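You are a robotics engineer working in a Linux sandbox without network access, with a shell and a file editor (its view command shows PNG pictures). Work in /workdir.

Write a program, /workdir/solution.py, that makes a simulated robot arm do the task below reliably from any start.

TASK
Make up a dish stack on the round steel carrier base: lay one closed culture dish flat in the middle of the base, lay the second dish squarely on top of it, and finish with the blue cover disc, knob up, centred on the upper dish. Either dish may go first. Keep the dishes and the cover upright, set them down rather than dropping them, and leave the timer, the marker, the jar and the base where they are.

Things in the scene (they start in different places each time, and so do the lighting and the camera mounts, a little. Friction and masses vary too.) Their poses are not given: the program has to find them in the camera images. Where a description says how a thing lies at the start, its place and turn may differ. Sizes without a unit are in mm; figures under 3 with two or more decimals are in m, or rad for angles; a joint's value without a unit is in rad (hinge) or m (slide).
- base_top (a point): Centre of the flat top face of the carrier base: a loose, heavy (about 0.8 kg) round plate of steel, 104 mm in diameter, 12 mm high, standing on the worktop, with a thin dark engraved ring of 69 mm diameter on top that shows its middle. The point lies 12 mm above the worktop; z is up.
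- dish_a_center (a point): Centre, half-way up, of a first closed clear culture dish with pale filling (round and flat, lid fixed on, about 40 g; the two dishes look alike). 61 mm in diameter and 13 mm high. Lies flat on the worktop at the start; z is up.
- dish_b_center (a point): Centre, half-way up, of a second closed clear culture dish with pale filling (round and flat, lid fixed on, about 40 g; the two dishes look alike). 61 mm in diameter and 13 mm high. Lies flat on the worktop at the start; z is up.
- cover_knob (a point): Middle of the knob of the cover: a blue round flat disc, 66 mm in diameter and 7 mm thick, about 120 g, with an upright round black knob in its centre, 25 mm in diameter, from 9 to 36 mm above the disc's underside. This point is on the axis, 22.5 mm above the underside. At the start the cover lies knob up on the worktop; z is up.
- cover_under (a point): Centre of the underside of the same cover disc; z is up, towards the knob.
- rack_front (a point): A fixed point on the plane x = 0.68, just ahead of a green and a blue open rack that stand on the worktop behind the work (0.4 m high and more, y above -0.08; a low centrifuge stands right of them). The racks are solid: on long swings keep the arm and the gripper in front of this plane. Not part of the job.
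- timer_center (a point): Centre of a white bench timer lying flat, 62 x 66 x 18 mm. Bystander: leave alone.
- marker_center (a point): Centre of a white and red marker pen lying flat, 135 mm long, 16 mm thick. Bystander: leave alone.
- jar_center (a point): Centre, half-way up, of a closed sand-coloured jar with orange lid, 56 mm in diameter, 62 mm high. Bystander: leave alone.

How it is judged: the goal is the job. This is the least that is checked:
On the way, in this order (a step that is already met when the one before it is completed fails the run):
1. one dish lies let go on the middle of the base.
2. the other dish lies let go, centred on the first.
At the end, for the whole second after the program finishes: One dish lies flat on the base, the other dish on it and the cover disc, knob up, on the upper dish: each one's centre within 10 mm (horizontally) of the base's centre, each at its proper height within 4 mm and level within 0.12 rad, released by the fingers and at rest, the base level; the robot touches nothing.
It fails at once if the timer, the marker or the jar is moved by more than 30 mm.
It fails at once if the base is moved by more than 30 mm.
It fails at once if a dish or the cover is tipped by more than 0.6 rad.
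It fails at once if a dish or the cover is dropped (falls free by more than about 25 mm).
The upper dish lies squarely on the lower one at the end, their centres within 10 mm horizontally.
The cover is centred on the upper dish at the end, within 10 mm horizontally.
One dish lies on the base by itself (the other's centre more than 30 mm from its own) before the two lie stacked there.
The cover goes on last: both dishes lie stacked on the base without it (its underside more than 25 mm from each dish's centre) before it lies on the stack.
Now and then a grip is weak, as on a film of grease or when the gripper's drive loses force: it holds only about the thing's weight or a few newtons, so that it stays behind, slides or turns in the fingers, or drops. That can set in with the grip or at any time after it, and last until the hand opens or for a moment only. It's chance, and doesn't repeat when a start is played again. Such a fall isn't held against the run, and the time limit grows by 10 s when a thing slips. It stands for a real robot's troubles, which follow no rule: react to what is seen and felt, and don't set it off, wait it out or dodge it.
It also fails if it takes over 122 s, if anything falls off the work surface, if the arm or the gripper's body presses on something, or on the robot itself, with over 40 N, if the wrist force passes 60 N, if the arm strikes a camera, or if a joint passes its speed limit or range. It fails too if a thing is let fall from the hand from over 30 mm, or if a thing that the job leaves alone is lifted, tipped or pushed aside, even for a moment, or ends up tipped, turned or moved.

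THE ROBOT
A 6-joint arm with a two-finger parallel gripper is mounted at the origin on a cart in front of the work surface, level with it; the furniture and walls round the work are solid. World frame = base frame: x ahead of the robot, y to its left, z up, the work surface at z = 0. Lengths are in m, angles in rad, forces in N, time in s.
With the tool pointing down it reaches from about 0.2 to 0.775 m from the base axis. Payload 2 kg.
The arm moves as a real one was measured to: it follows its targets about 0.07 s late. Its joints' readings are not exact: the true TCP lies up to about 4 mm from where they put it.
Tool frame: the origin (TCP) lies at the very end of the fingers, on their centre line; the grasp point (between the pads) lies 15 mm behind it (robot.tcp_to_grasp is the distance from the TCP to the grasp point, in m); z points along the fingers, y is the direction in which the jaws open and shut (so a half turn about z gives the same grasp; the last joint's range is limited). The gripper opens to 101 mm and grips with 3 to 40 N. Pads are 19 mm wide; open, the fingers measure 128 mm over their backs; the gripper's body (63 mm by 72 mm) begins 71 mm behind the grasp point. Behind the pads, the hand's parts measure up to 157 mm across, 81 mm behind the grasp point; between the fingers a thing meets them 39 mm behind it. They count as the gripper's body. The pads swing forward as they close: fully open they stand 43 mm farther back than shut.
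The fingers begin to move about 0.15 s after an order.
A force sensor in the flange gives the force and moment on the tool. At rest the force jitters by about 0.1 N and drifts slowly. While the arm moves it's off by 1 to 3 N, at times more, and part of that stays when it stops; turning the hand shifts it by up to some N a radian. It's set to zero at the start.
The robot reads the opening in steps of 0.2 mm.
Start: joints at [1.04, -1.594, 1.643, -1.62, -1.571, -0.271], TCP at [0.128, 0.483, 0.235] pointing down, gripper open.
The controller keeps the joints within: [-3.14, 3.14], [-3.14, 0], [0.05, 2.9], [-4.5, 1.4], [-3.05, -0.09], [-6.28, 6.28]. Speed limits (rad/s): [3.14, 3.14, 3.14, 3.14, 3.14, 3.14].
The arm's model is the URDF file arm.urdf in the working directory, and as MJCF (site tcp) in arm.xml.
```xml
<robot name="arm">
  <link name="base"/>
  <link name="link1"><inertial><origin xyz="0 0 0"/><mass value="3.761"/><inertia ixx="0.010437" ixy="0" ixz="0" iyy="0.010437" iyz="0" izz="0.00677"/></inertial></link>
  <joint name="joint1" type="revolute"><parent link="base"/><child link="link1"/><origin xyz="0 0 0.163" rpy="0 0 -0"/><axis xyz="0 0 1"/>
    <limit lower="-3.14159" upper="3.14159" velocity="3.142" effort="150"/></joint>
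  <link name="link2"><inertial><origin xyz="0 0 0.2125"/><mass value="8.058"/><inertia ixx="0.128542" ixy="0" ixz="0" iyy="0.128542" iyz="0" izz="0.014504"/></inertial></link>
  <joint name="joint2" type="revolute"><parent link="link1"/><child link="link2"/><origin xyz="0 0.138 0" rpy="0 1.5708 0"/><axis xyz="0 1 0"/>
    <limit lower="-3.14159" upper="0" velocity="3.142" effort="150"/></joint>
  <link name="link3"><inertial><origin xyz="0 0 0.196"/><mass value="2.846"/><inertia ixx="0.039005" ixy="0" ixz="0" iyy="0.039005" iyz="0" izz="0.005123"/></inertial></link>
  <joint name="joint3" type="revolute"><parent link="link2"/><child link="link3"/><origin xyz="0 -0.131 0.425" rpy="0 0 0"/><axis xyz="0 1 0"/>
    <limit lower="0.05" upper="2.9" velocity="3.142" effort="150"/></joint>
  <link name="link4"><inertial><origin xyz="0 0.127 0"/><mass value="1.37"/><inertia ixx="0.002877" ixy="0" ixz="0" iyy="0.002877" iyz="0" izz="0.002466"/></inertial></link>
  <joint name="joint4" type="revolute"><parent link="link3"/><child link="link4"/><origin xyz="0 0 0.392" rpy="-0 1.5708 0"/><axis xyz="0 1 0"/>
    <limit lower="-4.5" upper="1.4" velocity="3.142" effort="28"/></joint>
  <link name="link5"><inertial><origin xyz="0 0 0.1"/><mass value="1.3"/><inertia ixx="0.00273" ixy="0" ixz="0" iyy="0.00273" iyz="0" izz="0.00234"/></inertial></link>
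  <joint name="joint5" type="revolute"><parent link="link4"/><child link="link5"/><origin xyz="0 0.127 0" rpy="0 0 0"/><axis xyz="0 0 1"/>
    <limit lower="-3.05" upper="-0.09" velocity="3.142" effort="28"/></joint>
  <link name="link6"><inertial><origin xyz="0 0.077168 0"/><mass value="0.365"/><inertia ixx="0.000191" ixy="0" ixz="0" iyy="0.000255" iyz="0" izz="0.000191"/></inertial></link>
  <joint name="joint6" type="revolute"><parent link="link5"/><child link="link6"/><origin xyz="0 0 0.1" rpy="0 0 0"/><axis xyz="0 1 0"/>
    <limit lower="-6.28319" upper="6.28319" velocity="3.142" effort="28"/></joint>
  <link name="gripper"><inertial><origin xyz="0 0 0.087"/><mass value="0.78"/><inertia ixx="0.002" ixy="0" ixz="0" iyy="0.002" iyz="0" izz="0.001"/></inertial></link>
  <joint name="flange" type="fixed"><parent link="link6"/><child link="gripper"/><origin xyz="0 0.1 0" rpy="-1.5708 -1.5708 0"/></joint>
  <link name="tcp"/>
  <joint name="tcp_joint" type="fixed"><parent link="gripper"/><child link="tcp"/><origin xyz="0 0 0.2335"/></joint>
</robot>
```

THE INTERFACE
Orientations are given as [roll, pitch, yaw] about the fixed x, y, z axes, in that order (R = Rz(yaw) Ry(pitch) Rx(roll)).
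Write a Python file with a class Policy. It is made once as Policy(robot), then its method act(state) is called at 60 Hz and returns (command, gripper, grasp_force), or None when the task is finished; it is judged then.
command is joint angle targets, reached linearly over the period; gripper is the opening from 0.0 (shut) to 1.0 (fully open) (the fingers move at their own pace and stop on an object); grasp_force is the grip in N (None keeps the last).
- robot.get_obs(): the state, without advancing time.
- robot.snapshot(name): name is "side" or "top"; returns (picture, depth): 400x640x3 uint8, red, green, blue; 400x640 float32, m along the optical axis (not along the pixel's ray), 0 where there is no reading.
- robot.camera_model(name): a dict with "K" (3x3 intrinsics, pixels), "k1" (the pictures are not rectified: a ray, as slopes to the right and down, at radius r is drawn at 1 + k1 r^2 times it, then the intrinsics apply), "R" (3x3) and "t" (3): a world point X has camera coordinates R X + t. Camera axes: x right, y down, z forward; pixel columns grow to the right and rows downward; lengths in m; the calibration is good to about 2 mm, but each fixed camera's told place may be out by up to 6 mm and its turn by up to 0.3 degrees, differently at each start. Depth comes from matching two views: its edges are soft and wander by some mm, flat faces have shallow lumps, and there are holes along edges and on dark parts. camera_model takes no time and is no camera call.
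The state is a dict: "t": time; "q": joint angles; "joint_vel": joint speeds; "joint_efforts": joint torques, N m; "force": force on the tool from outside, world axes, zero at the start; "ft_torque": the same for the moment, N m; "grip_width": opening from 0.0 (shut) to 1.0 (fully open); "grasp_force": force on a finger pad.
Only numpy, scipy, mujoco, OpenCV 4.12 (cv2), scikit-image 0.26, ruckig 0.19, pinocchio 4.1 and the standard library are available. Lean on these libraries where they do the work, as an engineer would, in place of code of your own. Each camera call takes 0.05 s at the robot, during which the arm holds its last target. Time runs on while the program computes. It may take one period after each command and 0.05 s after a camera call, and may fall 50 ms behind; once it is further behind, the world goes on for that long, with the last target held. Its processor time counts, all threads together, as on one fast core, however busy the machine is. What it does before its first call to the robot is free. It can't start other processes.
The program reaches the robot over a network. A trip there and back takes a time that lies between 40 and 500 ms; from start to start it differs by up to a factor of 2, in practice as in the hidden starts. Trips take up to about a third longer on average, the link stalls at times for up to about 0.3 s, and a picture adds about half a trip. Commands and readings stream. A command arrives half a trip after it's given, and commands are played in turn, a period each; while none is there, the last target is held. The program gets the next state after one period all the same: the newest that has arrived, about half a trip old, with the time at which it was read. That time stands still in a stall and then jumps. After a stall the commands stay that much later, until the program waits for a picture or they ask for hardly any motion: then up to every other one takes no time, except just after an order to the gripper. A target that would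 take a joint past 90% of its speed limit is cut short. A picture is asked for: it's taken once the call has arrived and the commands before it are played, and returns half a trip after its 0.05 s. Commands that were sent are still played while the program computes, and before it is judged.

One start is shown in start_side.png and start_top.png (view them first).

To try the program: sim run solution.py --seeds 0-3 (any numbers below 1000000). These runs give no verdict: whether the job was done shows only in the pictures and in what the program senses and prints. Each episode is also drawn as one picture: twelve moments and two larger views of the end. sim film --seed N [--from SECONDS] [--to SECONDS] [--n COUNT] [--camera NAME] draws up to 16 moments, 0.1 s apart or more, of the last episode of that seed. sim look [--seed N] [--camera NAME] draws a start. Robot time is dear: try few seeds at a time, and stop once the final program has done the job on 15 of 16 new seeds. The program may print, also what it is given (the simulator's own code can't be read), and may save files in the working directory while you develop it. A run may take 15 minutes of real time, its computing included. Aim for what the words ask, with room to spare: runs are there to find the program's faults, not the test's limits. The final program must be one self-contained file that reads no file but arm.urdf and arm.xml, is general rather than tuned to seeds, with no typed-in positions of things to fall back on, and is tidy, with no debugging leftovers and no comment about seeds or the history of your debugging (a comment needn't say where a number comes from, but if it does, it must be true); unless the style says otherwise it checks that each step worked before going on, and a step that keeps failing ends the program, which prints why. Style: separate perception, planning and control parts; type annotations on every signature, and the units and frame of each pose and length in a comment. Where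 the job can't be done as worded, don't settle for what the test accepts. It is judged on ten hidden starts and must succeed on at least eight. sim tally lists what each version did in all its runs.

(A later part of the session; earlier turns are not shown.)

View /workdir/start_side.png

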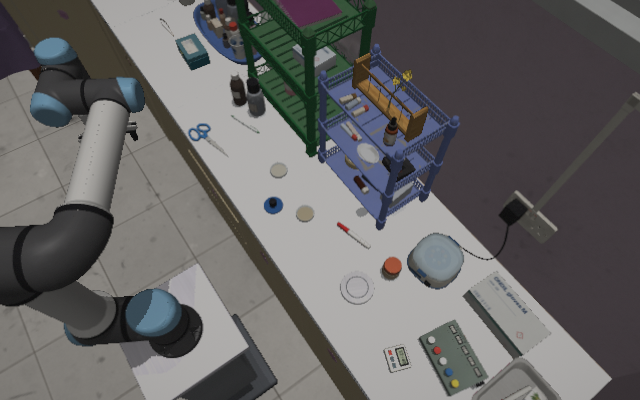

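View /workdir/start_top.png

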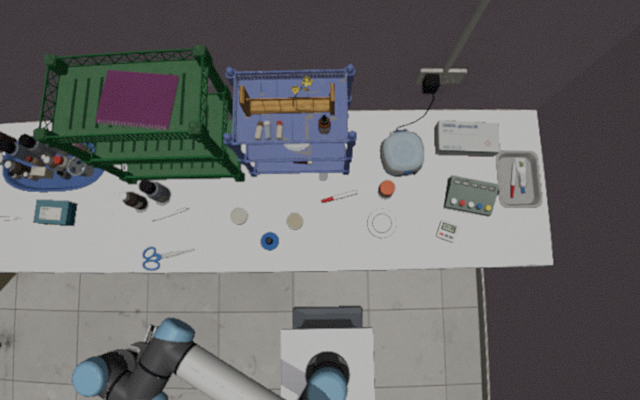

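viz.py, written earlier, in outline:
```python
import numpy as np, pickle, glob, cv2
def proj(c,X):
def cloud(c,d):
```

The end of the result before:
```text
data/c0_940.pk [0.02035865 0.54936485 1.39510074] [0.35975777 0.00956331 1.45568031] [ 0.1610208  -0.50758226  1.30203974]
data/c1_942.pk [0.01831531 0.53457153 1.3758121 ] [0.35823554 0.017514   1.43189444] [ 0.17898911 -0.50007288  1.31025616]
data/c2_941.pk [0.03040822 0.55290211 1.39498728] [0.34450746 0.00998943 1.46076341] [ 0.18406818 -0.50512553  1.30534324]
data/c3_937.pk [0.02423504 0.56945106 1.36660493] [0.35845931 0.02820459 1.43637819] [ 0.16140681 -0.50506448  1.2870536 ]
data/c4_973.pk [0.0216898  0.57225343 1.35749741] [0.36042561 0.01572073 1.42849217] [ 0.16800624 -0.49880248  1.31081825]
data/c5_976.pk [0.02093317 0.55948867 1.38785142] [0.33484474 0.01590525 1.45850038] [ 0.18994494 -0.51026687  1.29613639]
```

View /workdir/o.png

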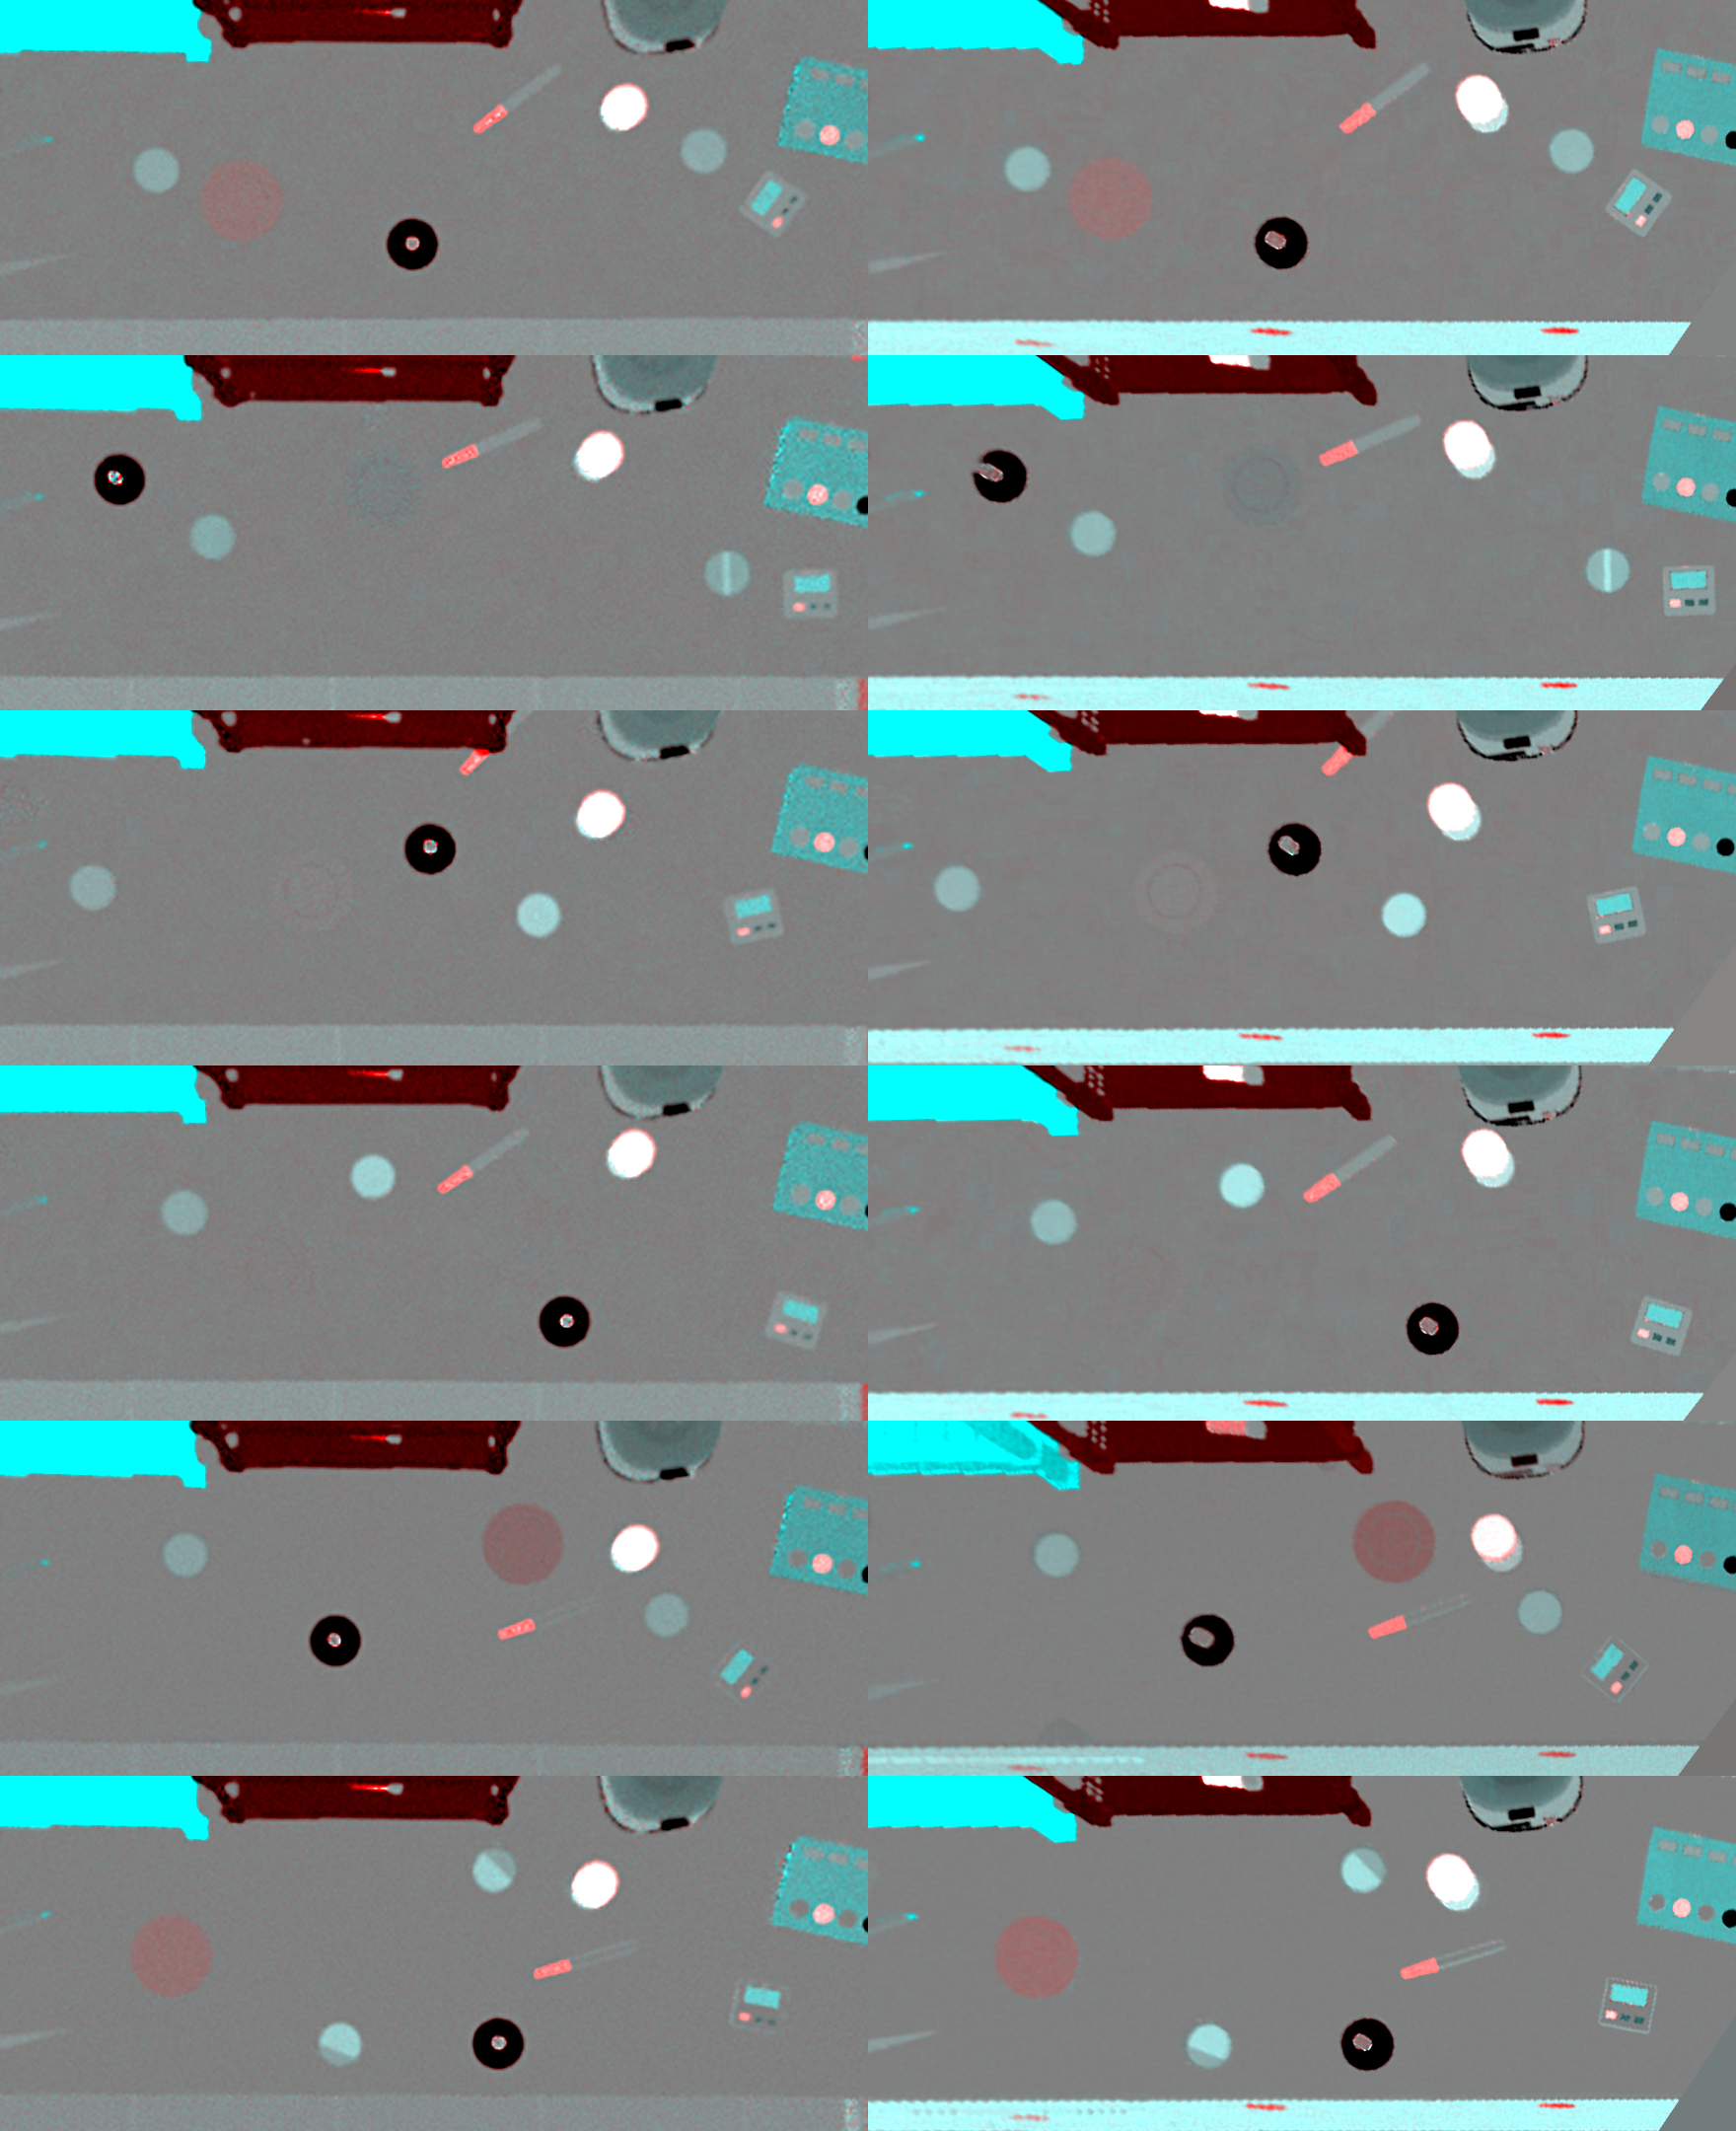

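```bash
cd /workdir; time sim look --seed 10 --camera top; sim look --seed 10; ls -la pics; python -c "
import cv2,glob
for f in glob.glob('pics/*'): print(f,cv2.imread(f).shape)"
```

```text
picture: /workdir/pics/look_1.png
picture: /workdir/pics/look_2.png
total 680
drwxr-xr-x 2 agent agent   4096 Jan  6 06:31 .
drwxr-xr-x 4 agent agent   4096 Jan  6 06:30 ..
-rw-r--r-- 1 agent agent 386274 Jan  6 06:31 look_1.png
-rw-r--r-- 1 agent agent 296938 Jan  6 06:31 look_2.png
pics/look_1.png (400, 640, 3)
pics/look_2.png (400, 640, 3)

real	0m3.922s
user	0m0.040s
sys	0m0.004s
```

```bash
cd /workdir; mkdir -p looks; for s in $(seq 10 33); do for c in top side; do f=$(sim look --seed $s --camera $c | awk '{print $2}'); mv $f looks/${c}_$s.png; done; done
python - <<'E'
from viz import *
d=pickle.load(open('data/c0_940.pk','rb'))
for n in ('top','side'):
    t=[ortho(d['cam'][n],cv2.imread(f'looks/{n}_{s}.png'),res=.002) for s in range(10,34)]
    cv2.imwrite(f'm_{n}.png',np.vstack([np.hstack(t[i:i+3]) for i in range(0,24,3)]))
E
```

View /workdir/m_top.png

View /workdir/m_side.png

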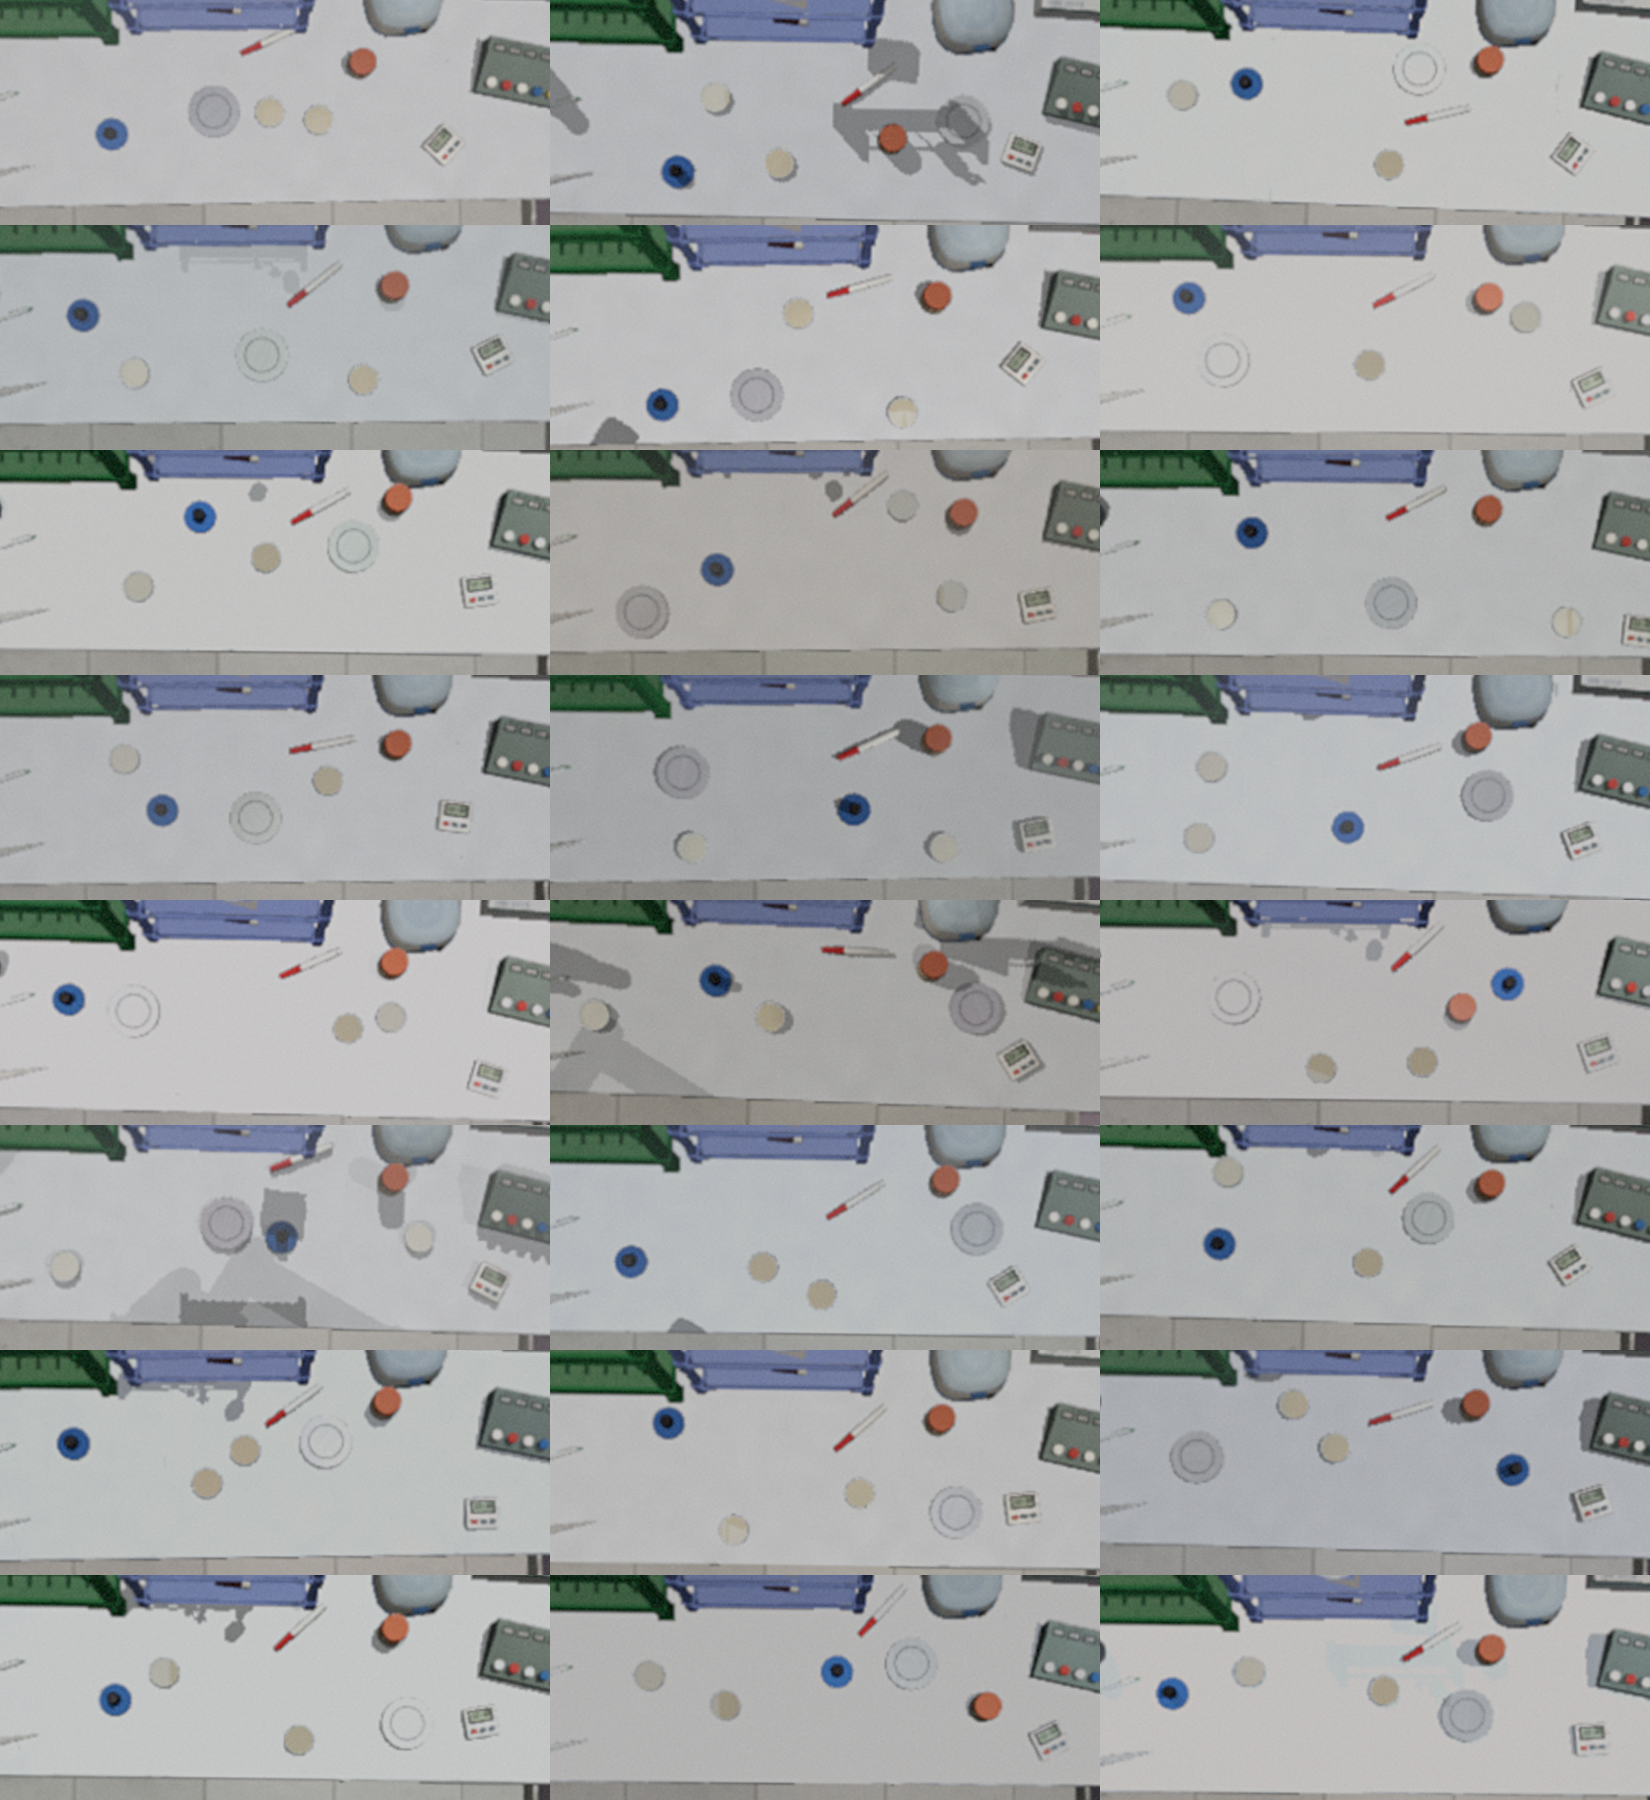

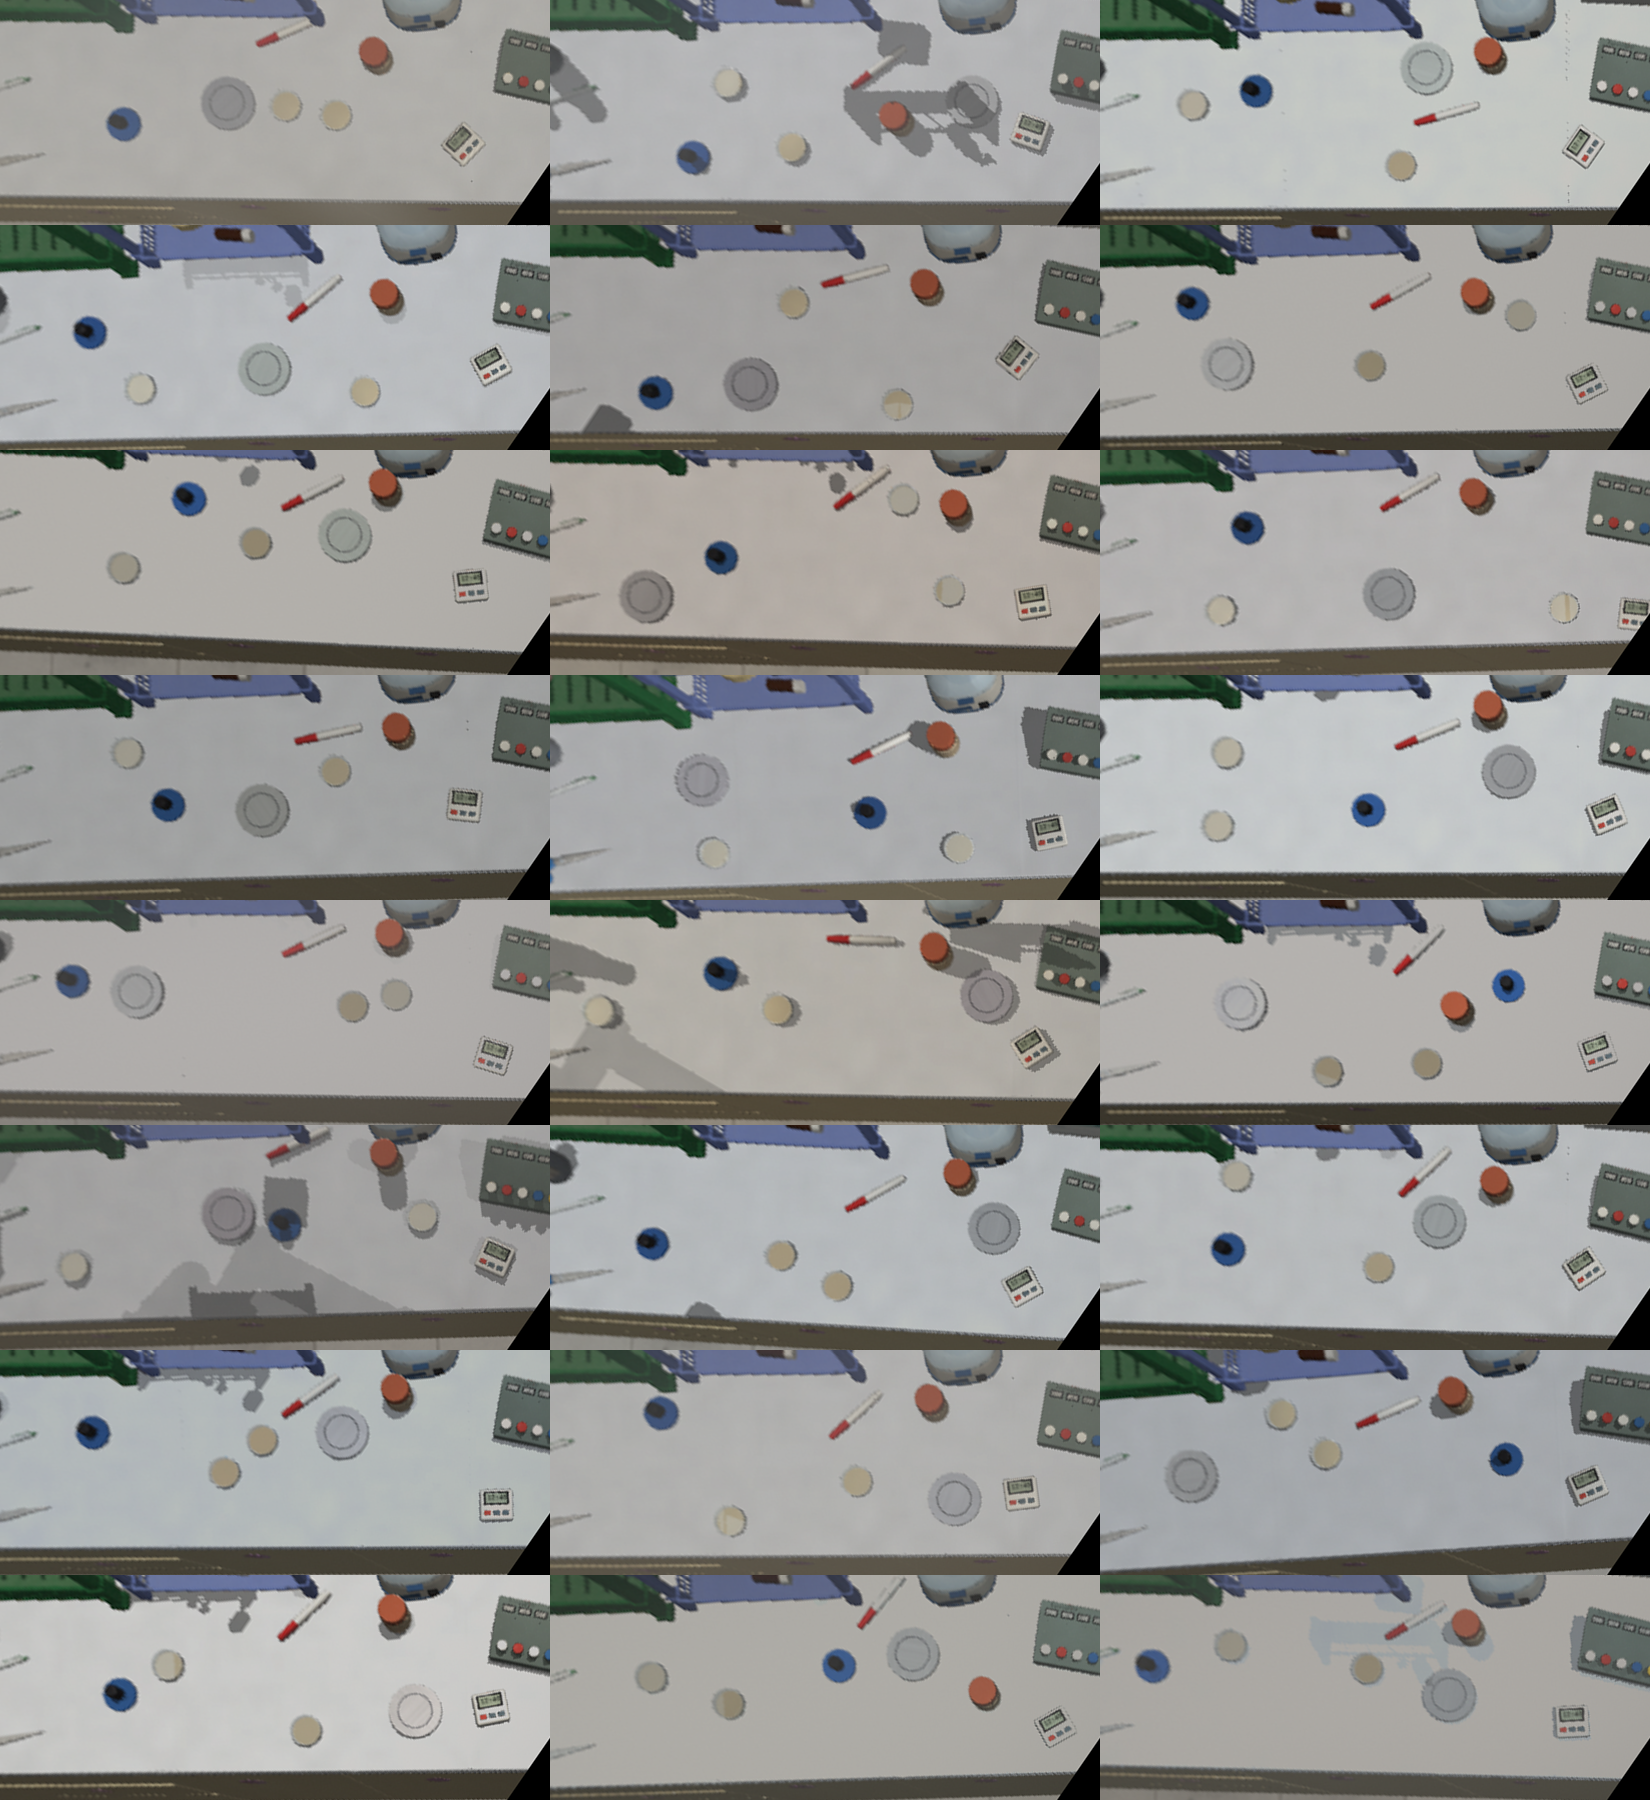

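```bash
cd /workdir; python - <<'E'
from viz import *
d=pickle.load(open('data/c0_940.pk','rb'))
for n in ('top','side'):
    t=[]
    for s in range(10,34):
        o=ortho(d['cam'][n],cv2.imread(f'looks/{n}_{s}.png')[...,::-1].astype('f4'),res=.002)
        L=np.log(np.maximum(o,1)+4); L-=np.median(L.reshape(-1,3),0)
        a=np.stack([(L[...,1]-L[...,2])*900+128,(L[...,1]-L[...,2])*900+128,(L[...,0]-L[...,1])*900+128],-1)
        t.append(np.clip(a,0,255).astype('u1'))
    cv2.imwrite(f'm_{n}.png',np.vstack([np.hstack(t[i:i+3]) for i in range(0,24,3)]))
E
```

View /workdir/m_top.png

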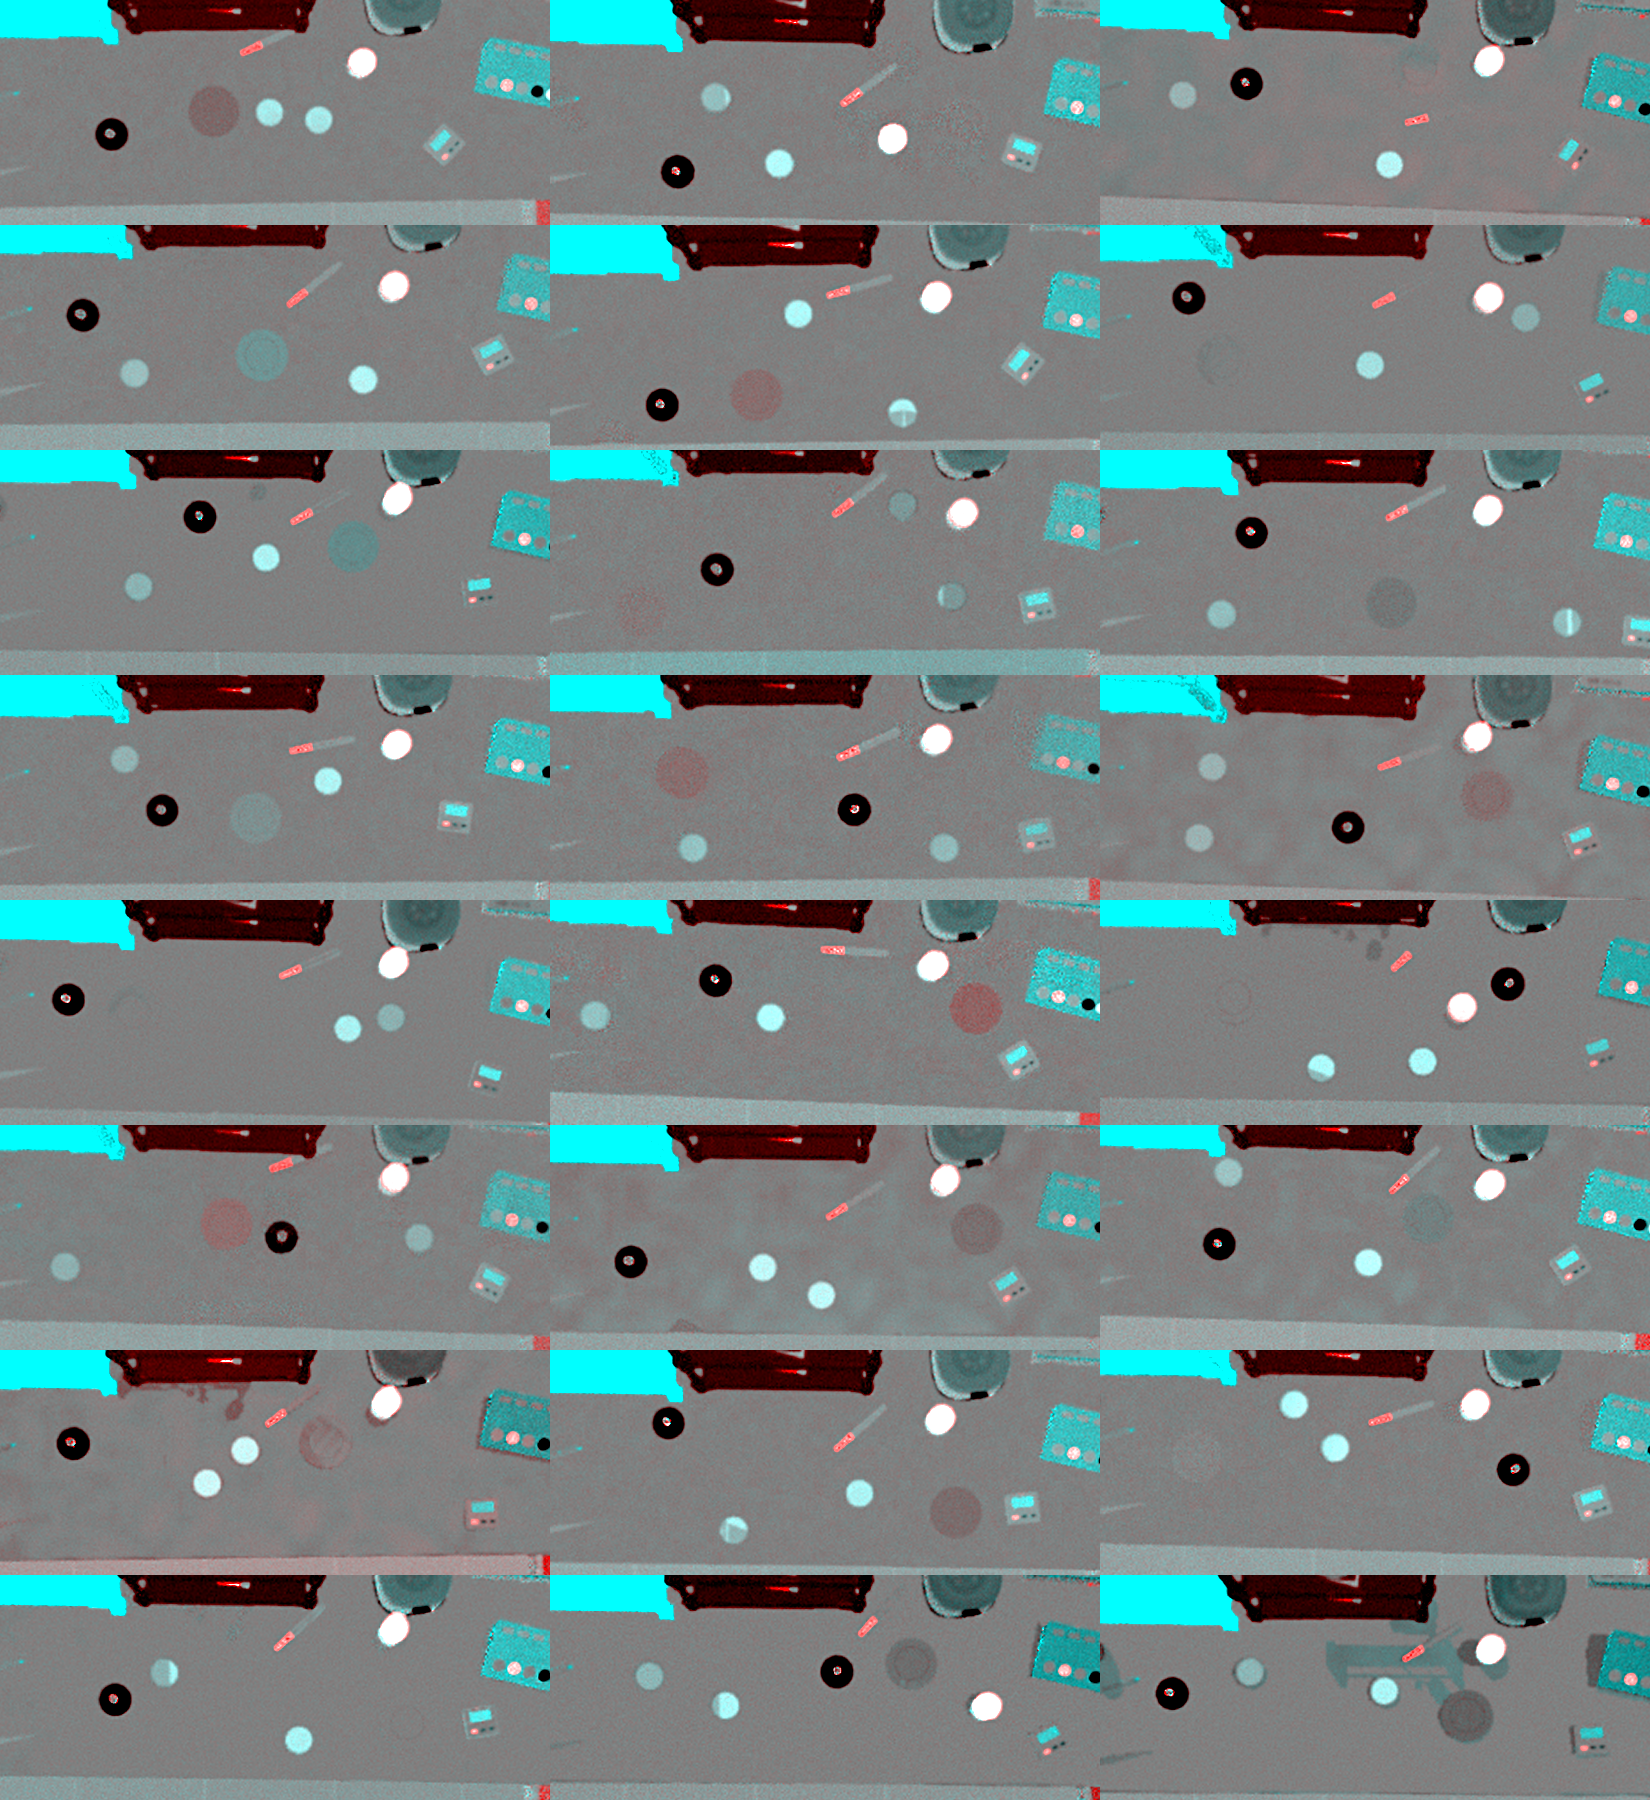

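```bash
cd /workdir; cat > exp1.py <<'E'
import numpy as np, pickle, pinocchio as pin
from scipy.spatial.transform import Rotation as Rot
m=pin.buildModelFromUrdf('arm.urdf'); D=m.createData(); F=m.getFrameId('tcp')
def fk(q):
    pin.framesForwardKinematics(m,D,q); return D.oMf[F].copy()
def ik(p,yaw,q):
    T=pin.SE3(Rot.from_euler('xyz',[np.pi,0,yaw]).as_matrix(),np.array(p,float))
    for i in range(30):
        e=pin.log6(fk(q).actInv(T)).vector
        if np.abs(e).max()<1e-7: break
        q=q+np.linalg.solve(pin.computeFrameJacobian(m,D,q,F),e)
    return q
class Policy:
    def __init__(s,r): s.g=s.run(); s.log=[]; s.w=1.; s.f=40.; s.tag=''
    def act(s,st):
        s.st=st
        try: next(s.g)
        except StopIteration:
            pickle.dump(s.log,open('exp1.pk','wb')); return None
        s.log.append((s.tag,st['t'],s.p.copy(),fk(st['q']).translation.copy(),st['force'],s.w,st['grip_width'],st['grasp_force']))
        return s.q,s.w,s.f
    def go(s,p,T):
        a=s.p.copy(); n=int(T*60)
        for i in range(1,n+1):
            u=i/n; s.p=a+(np.array(p)-a)*(u**3*(10-15*u+6*u*u)); s.q=ik(s.p,s.yaw,s.q); yield
    def wait(s,T):
        for i in range(int(T*60)): yield
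    def run(s):
        s.q=s.st['q'].copy(); T=fk(s.q); s.p=T.translation.copy(); s.yaw=Rot.from_matrix(T.rotation).as_euler('xyz')[2]; print(T, s.yaw)
        yield from s.go([.45,0,.05],2.5)
        for w in (0,25,45,61,75,88,101):
            s.tag=f'g{w}'; s.w=w/101; s.f=15.
            yield from s.wait(1.5)
            back=55*(.998-np.sqrt(1-((w/2+3.2)/55)**2))/1e3
            s.tag=f'a{w}'
            yield from s.go([.45,0,.008-back],.8); yield from s.wait(.5)
            f0=s.st['force'][2]; s.tag=f'd{w}'
            while s.st['force'][2]-f0<2.5 and s.p[2]>-back-.012:
                s.p[2]-=.004/60; s.q=ik(s.p,s.yaw,s.q); yield
            yield from s.wait(.6)
            s.tag=f'u{w}'
            yield from s.go([.45,0,.02],.7)
        s.tag='ramp'
        for w in np.linspace(1,.55,90): s.w=w; yield
        yield from s.wait(.7)
E
sim run exp1.py --seeds 0; cat > p1.py <<'E'
import pickle,numpy as np
L=pickle.load(open('exp1.pk','rb'))
for w in (0,25,45,61,75,88,101):
    r=[l for l in L if l[0]==f'd{w}']; print('w',w,len(r))
    for l in r[:1]+r[-66::6]: print('  %.2f cmd %.2f z %.2f'%(l[1],l[2][2]*1e3,l[3][2]*1e3),l[4].round(2),'%.1f %.1f'%(l[6]*101,l[7]))
for tag in('g0','g25','ramp'):
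    print(tag,[(round(l[1],2),round(l[5]*101,1),round(l[6]*101,1)) for l in L if l[0]==tag][::5])
E
python p1.py
```

```text
seed 0: ran (48.28 s)
  peaks (forces smoothed over 0.04 s; joint_speed as a share of its limit): {'wrist_N': 53.04, 'joint_speed': 0.38}
  printed:
      R =
        0.256845     0.966453 -1.94551e-05
        0.966453    -0.256845 -4.73587e-05
    -5.07669e-05 -6.63857e-06           -1
      p = 0.128431 0.483195  0.23497
     1.3110396735617553
seed 0 drawn, picture: /workdir/pics/film_7_0.png
1 run
w 0 150
  5.20 cmd 7.95 z 8.03 [-0.9   0.29 -0.61] -0.0 0.0
  6.60 cmd 2.35 z 3.52 [-0.26  0.15  0.18] -0.0 0.0
  6.69 cmd 1.95 z 3.18 [-0.16  0.81  0.05] -0.0 0.0
  6.80 cmd 1.55 z 2.75 [-0.87  0.81 -0.01] -0.0 0.0
  6.90 cmd 1.15 z 2.32 [-0.93  0.65  0.53] -0.0 0.0
  7.00 cmd 0.75 z 1.94 [-0.95  1.01 -0.18] -0.0 0.0
  7.10 cmd 0.42 z 1.55 [-2.27  1.27  4.54] 0.0 2.2
  7.19 cmd 0.42 z 1.47 [-6.77  2.35 15.43] 0.0 7.7
  7.30 cmd 0.42 z 1.38 [-11.53   3.26  26.52] 0.0 13.4
  7.40 cmd 0.42 z 1.35 [-13.98   3.53  31.61] 0.0 15.9
  7.49 cmd 0.42 z 1.35 [-13.75   3.55  30.76] 0.0 15.5
  7.60 cmd 0.42 z 1.36 [-13.73   3.42  30.72] 0.0 15.5
w 25 150
  11.20 cmd 5.75 z 5.83 [-0.39  0.47 -0.16] 25.0 0.0
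  12.59 cmd 0.15 z 1.37 [-0.2   0.91 -0.05] 25.0 0.0
  12.70 cmd -0.25 z 0.92 [ 0.05  0.61 -0.09] 25.0 0.0
  12.79 cmd -0.65 z 0.60 [ 0.3   1.09 -0.11] 25.0 0.0
  12.90 cmd -1.05 z 0.14 [0.11 0.54 0.22] 25.0 0.0
  13.00 cmd -1.45 z -0.25 [0.34 0.05 0.21] 25.0 0.0
  13.10 cmd -1.78 z -0.65 [-0.51  0.64  3.31] 25.0 1.6
  13.20 cmd -1.78 z -0.74 [-6.31  1.84 16.1 ] 25.0 7.8
  13.29 cmd -1.78 z -0.81 [-10.99   2.5   25.74] 25.0 12.8
  13.40 cmd -1.78 z -0.88 [-14.14   3.1   31.82] 25.0 15.8
  13.50 cmd -1.78 z -0.86 [-13.83   3.03  31.04] 25.0 15.4
  13.59 cmd -1.78 z -0.86 [-13.88   3.11  30.95] 25.0 15.4
w 45 150
  17.20 cmd 1.67 z 1.74 [ 0.14 -0.6   0.31] 45.0 0.0
  18.59 cmd -3.93 z -2.69 [-0.18 -0.09  0.69] 45.0 0.0
  18.70 cmd -4.33 z -3.13 [-0.22 -0.02 -0.12] 45.0 0.0
  18.80 cmd -4.73 z -3.55 [-0.61  0.34 -0.43] 45.0 0.0
  18.90 cmd -5.13 z -3.94 [ 0.11 -0.26 -0.36] 45.0 0.0
  19.00 cmd -5.53 z -4.35 [-0.19 -0.82 -0.19] 45.0 0.0
  19.10 cmd -5.86 z -4.71 [-0.82  0.1   3.65] 45.0 1.8
  19.20 cmd -5.86 z -4.85 [-6.57  1.59 15.17] 45.0 7.6
  19.30 cmd -5.86 z -4.96 [-11.66   2.87  25.95] 45.2 13.1
  19.39 cmd -5.86 z -4.97 [-14.06   3.45  31.2 ] 45.2 15.7
  19.50 cmd -5.86 z -4.98 [-13.9    3.17  30.27] 45.2 15.3
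  19.60 cmd -5.86 z -4.98 [-13.57   3.21  30.23] 45.2 15.3
w 61 150
  23.19 cmd -3.49 z -3.43 [-0.34 -0.16  0.57] 61.0 0.0
  24.60 cmd -9.09 z -7.92 [-0.34  0.66  0.39] 61.0 0.0
  24.70 cmd -9.49 z -8.30 [-1.11  0.67  0.04] 61.0 0.0
  24.80 cmd -9.89 z -8.69 [-1.    1.31  0.36] 61.0 0.0
  24.90 cmd -10.29 z -9.08 [-1.05  0.4   0.11] 61.0 0.0
  24.99 cmd -10.69 z -9.46 [-0.71  0.02 -0.03] 61.0 0.0
  25.10 cmd -11.02 z -9.90 [-2.41  0.5   3.72] 61.0 2.0
  25.20 cmd -11.02 z -9.99 [-7.67  2.08 14.61] 61.0 7.5
  25.30 cmd -11.02 z -10.11 [-12.37   3.01  25.53] 61.2 12.9
  25.39 cmd -11.02 z -10.18 [-14.67   3.55  30.84] 61.2 15.6
  25.50 cmd -11.02 z -10.18 [-14.44   3.73  29.97] 61.2 15.2
  25.60 cmd -11.02 z -10.18 [-14.43   3.3   30.01] 61.2 15.1
w 75 160
  29.20 cmd -9.96 z -9.90 [-0.45 -0.41  0.53] 75.0 0.0
  30.77 cmd -16.23 z -14.41 [-0.48  0.33  0.6 ] 75.0 0.0
  30.86 cmd -16.63 z -14.75 [-0.1   0.37  0.76] 75.0 0.0
  30.97 cmd -17.03 z -15.19 [-0.54  0.2   0.36] 75.0 0.0
  31.07 cmd -17.43 z -15.59 [-0.25 -0.16  0.42] 75.0 0.0
  31.17 cmd -17.83 z -15.99 [-0.04  0.06  0.52] 75.0 0.0
  31.27 cmd -18.16 z -16.37 [-2.06  0.62  4.93] 75.0 2.6
  31.37 cmd -18.16 z -16.49 [-7.74  1.81 15.6 ] 75.0 7.8
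  31.47 cmd -18.16 z -16.63 [-12.57   3.18  26.27] 75.0 13.1
  31.57 cmd -18.16 z -16.74 [-16.99   3.89  37.34] 75.3 18.5
  31.67 cmd -18.16 z -16.85 [-21.62   4.96  47.87] 75.3 23.9
  31.76 cmd -18.16 z -16.87 [-22.02   5.14  48.4 ] 75.3 24.1
w 88 150
  35.37 cmd -18.72 z -18.66 [-0.18  0.34 -0.26] 88.0 0.0
  36.77 cmd -24.32 z -23.12 [-0.92  0.11 -0.02] 88.0 0.0
  36.87 cmd -24.72 z -23.51 [-0.42  0.32  0.34] 88.0 0.0
  36.96 cmd -25.12 z -23.87 [-0.04  0.7   0.59] 88.0 0.0
  37.07 cmd -25.52 z -24.32 [-0.    0.26 -0.15] 88.0 0.0
  37.16 cmd -25.92 z -24.69 [-0.19  0.37  0.61] 88.0 0.0
  37.26 cmd -26.26 z -25.09 [-1.42 -0.15  3.96] 88.0 1.6
  37.36 cmd -26.26 z -25.28 [-7.08  1.08 13.26] 88.0 6.5
  37.47 cmd -26.26 z -25.41 [-11.81   2.43  24.96] 88.2 12.2
  37.57 cmd -26.26 z -25.47 [-14.19   2.37  29.94] 88.2 14.8
  37.66 cmd -26.26 z -25.49 [-13.88   2.16  29.43] 88.2 14.5
  37.77 cmd -26.26 z -25.47 [-14.2    2.25  29.12] 88.2 14.4
w 101 150
  41.37 cmd -35.07 z -34.99 [ 0.15  0.34 -0.52] 100.9 0.0
  42.76 cmd -40.67 z -39.44 [ 0.11  0.06 -0.  ] 100.9 0.0
  42.86 cmd -41.07 z -39.86 [0.2  0.72 0.37] 100.9 0.0
  42.97 cmd -41.47 z -40.26 [-0.13  0.44  0.14] 100.9 0.0
  43.07 cmd -41.87 z -40.67 [-0.4   0.16  0.29] 100.9 0.0
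  43.17 cmd -42.27 z -41.09 [0.14 0.11 0.23] 100.9 0.0
  43.27 cmd -42.60 z -41.47 [-2.92  1.22  5.02] 100.9 2.5
  43.37 cmd -42.60 z -41.60 [-10.33   3.04  16.4 ] 100.9 8.2
  43.47 cmd -42.60 z -41.68 [-16.42   4.34  30.08] 100.9 15.1
  43.57 cmd -42.60 z -41.72 [-19.33   4.61  36.41] 100.9 18.1
  43.66 cmd -42.60 z -41.71 [-19.13   4.67  35.45] 100.9 17.6
  43.76 cmd -42.60 z -41.71 [-18.94   4.78  35.27] 100.9 17.6
g0 [(2.39, 0.0, 100.9), (2.48, 0.0, 100.9), (2.56, 0.0, 100.9), (2.65, 0.0, 100.9), (2.73, 0.0, 100.9), (2.82, 0.0, 98.3), (2.89, 0.0, 92.6), (2.98, 0.0, 82.9), (3.07, 0.0, 72.0), (3.15, 0.0, 59.0), (3.23, 0.0, 44.3), (3.32, 0.0, 32.3), (3.39, 0.0, 22.8), (3.48, 0.0, 11.2), (3.57, 0.0, 0.9), (3.65, 0.0, 0.0), (3.73, 0.0, -0.0), (3.82, 0.0, -0.0)]
g25 [(8.4, 25.0, -0.0), (8.47, 25.0, -0.0), (8.56, 25.0, -0.0), (8.65, 25.0, -0.0), (8.73, 25.0, -0.0), (8.82, 25.0, 5.0), (8.9, 25.0, 15.6), (8.98, 25.0, 24.6), (9.07, 25.0, 25.0), (9.15, 25.0, 25.0), (9.23, 25.0, 25.0), (9.32, 25.0, 25.0), (9.4, 25.0, 25.0), (9.48, 25.0, 25.0), (9.57, 25.0, 25.0), (9.64, 25.0, 25.0), (9.73, 25.0, 25.0), (9.82, 25.0, 25.0)]
ramp [(44.57, np.float64(101.0), 100.9), (44.65, np.float64(98.4), 100.9), (44.73, np.float64(95.9), 100.9), (44.82, np.float64(93.3), 100.9), (44.89, np.float64(90.8), 100.9), (44.98, np.float64(88.2), 100.3), (45.07, np.float64(85.7), 97.6), (45.15, np.float64(83.1), 95.0), (45.23, np.float64(80.6), 92.6), (45.31, np.float64(78.0), 90.2), (45.4, np.float64(75.5), 87.3), (45.48, np.float64(72.9), 84.9), (45.57, np.float64(70.4), 82.3), (45.65, np.float64(67.8), 79.9), (45.73, np.float64(65.3), 77.5), (45.81, np.float64(62.7), 74.8), (45.9, np.float64(60.1), 72.2), (45.98, np.float64(57.6), 69.6), (46.07, np.float64(55.6), 66.9), (46.15, np.float64(55.6), 64.5), (46.23, np.float64(55.6), 61.9), (46.32, np.float64(55.6), 59.2), (46.39, np.float64(55.6), 57.1), (46.48, np.float64(55.6), 55.5), (46.57, np.float64(55.6), 55.5), (46.65, np.float64(55.6), 55.5),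 (46.73, np.float64(55.6), 55.5)]
```

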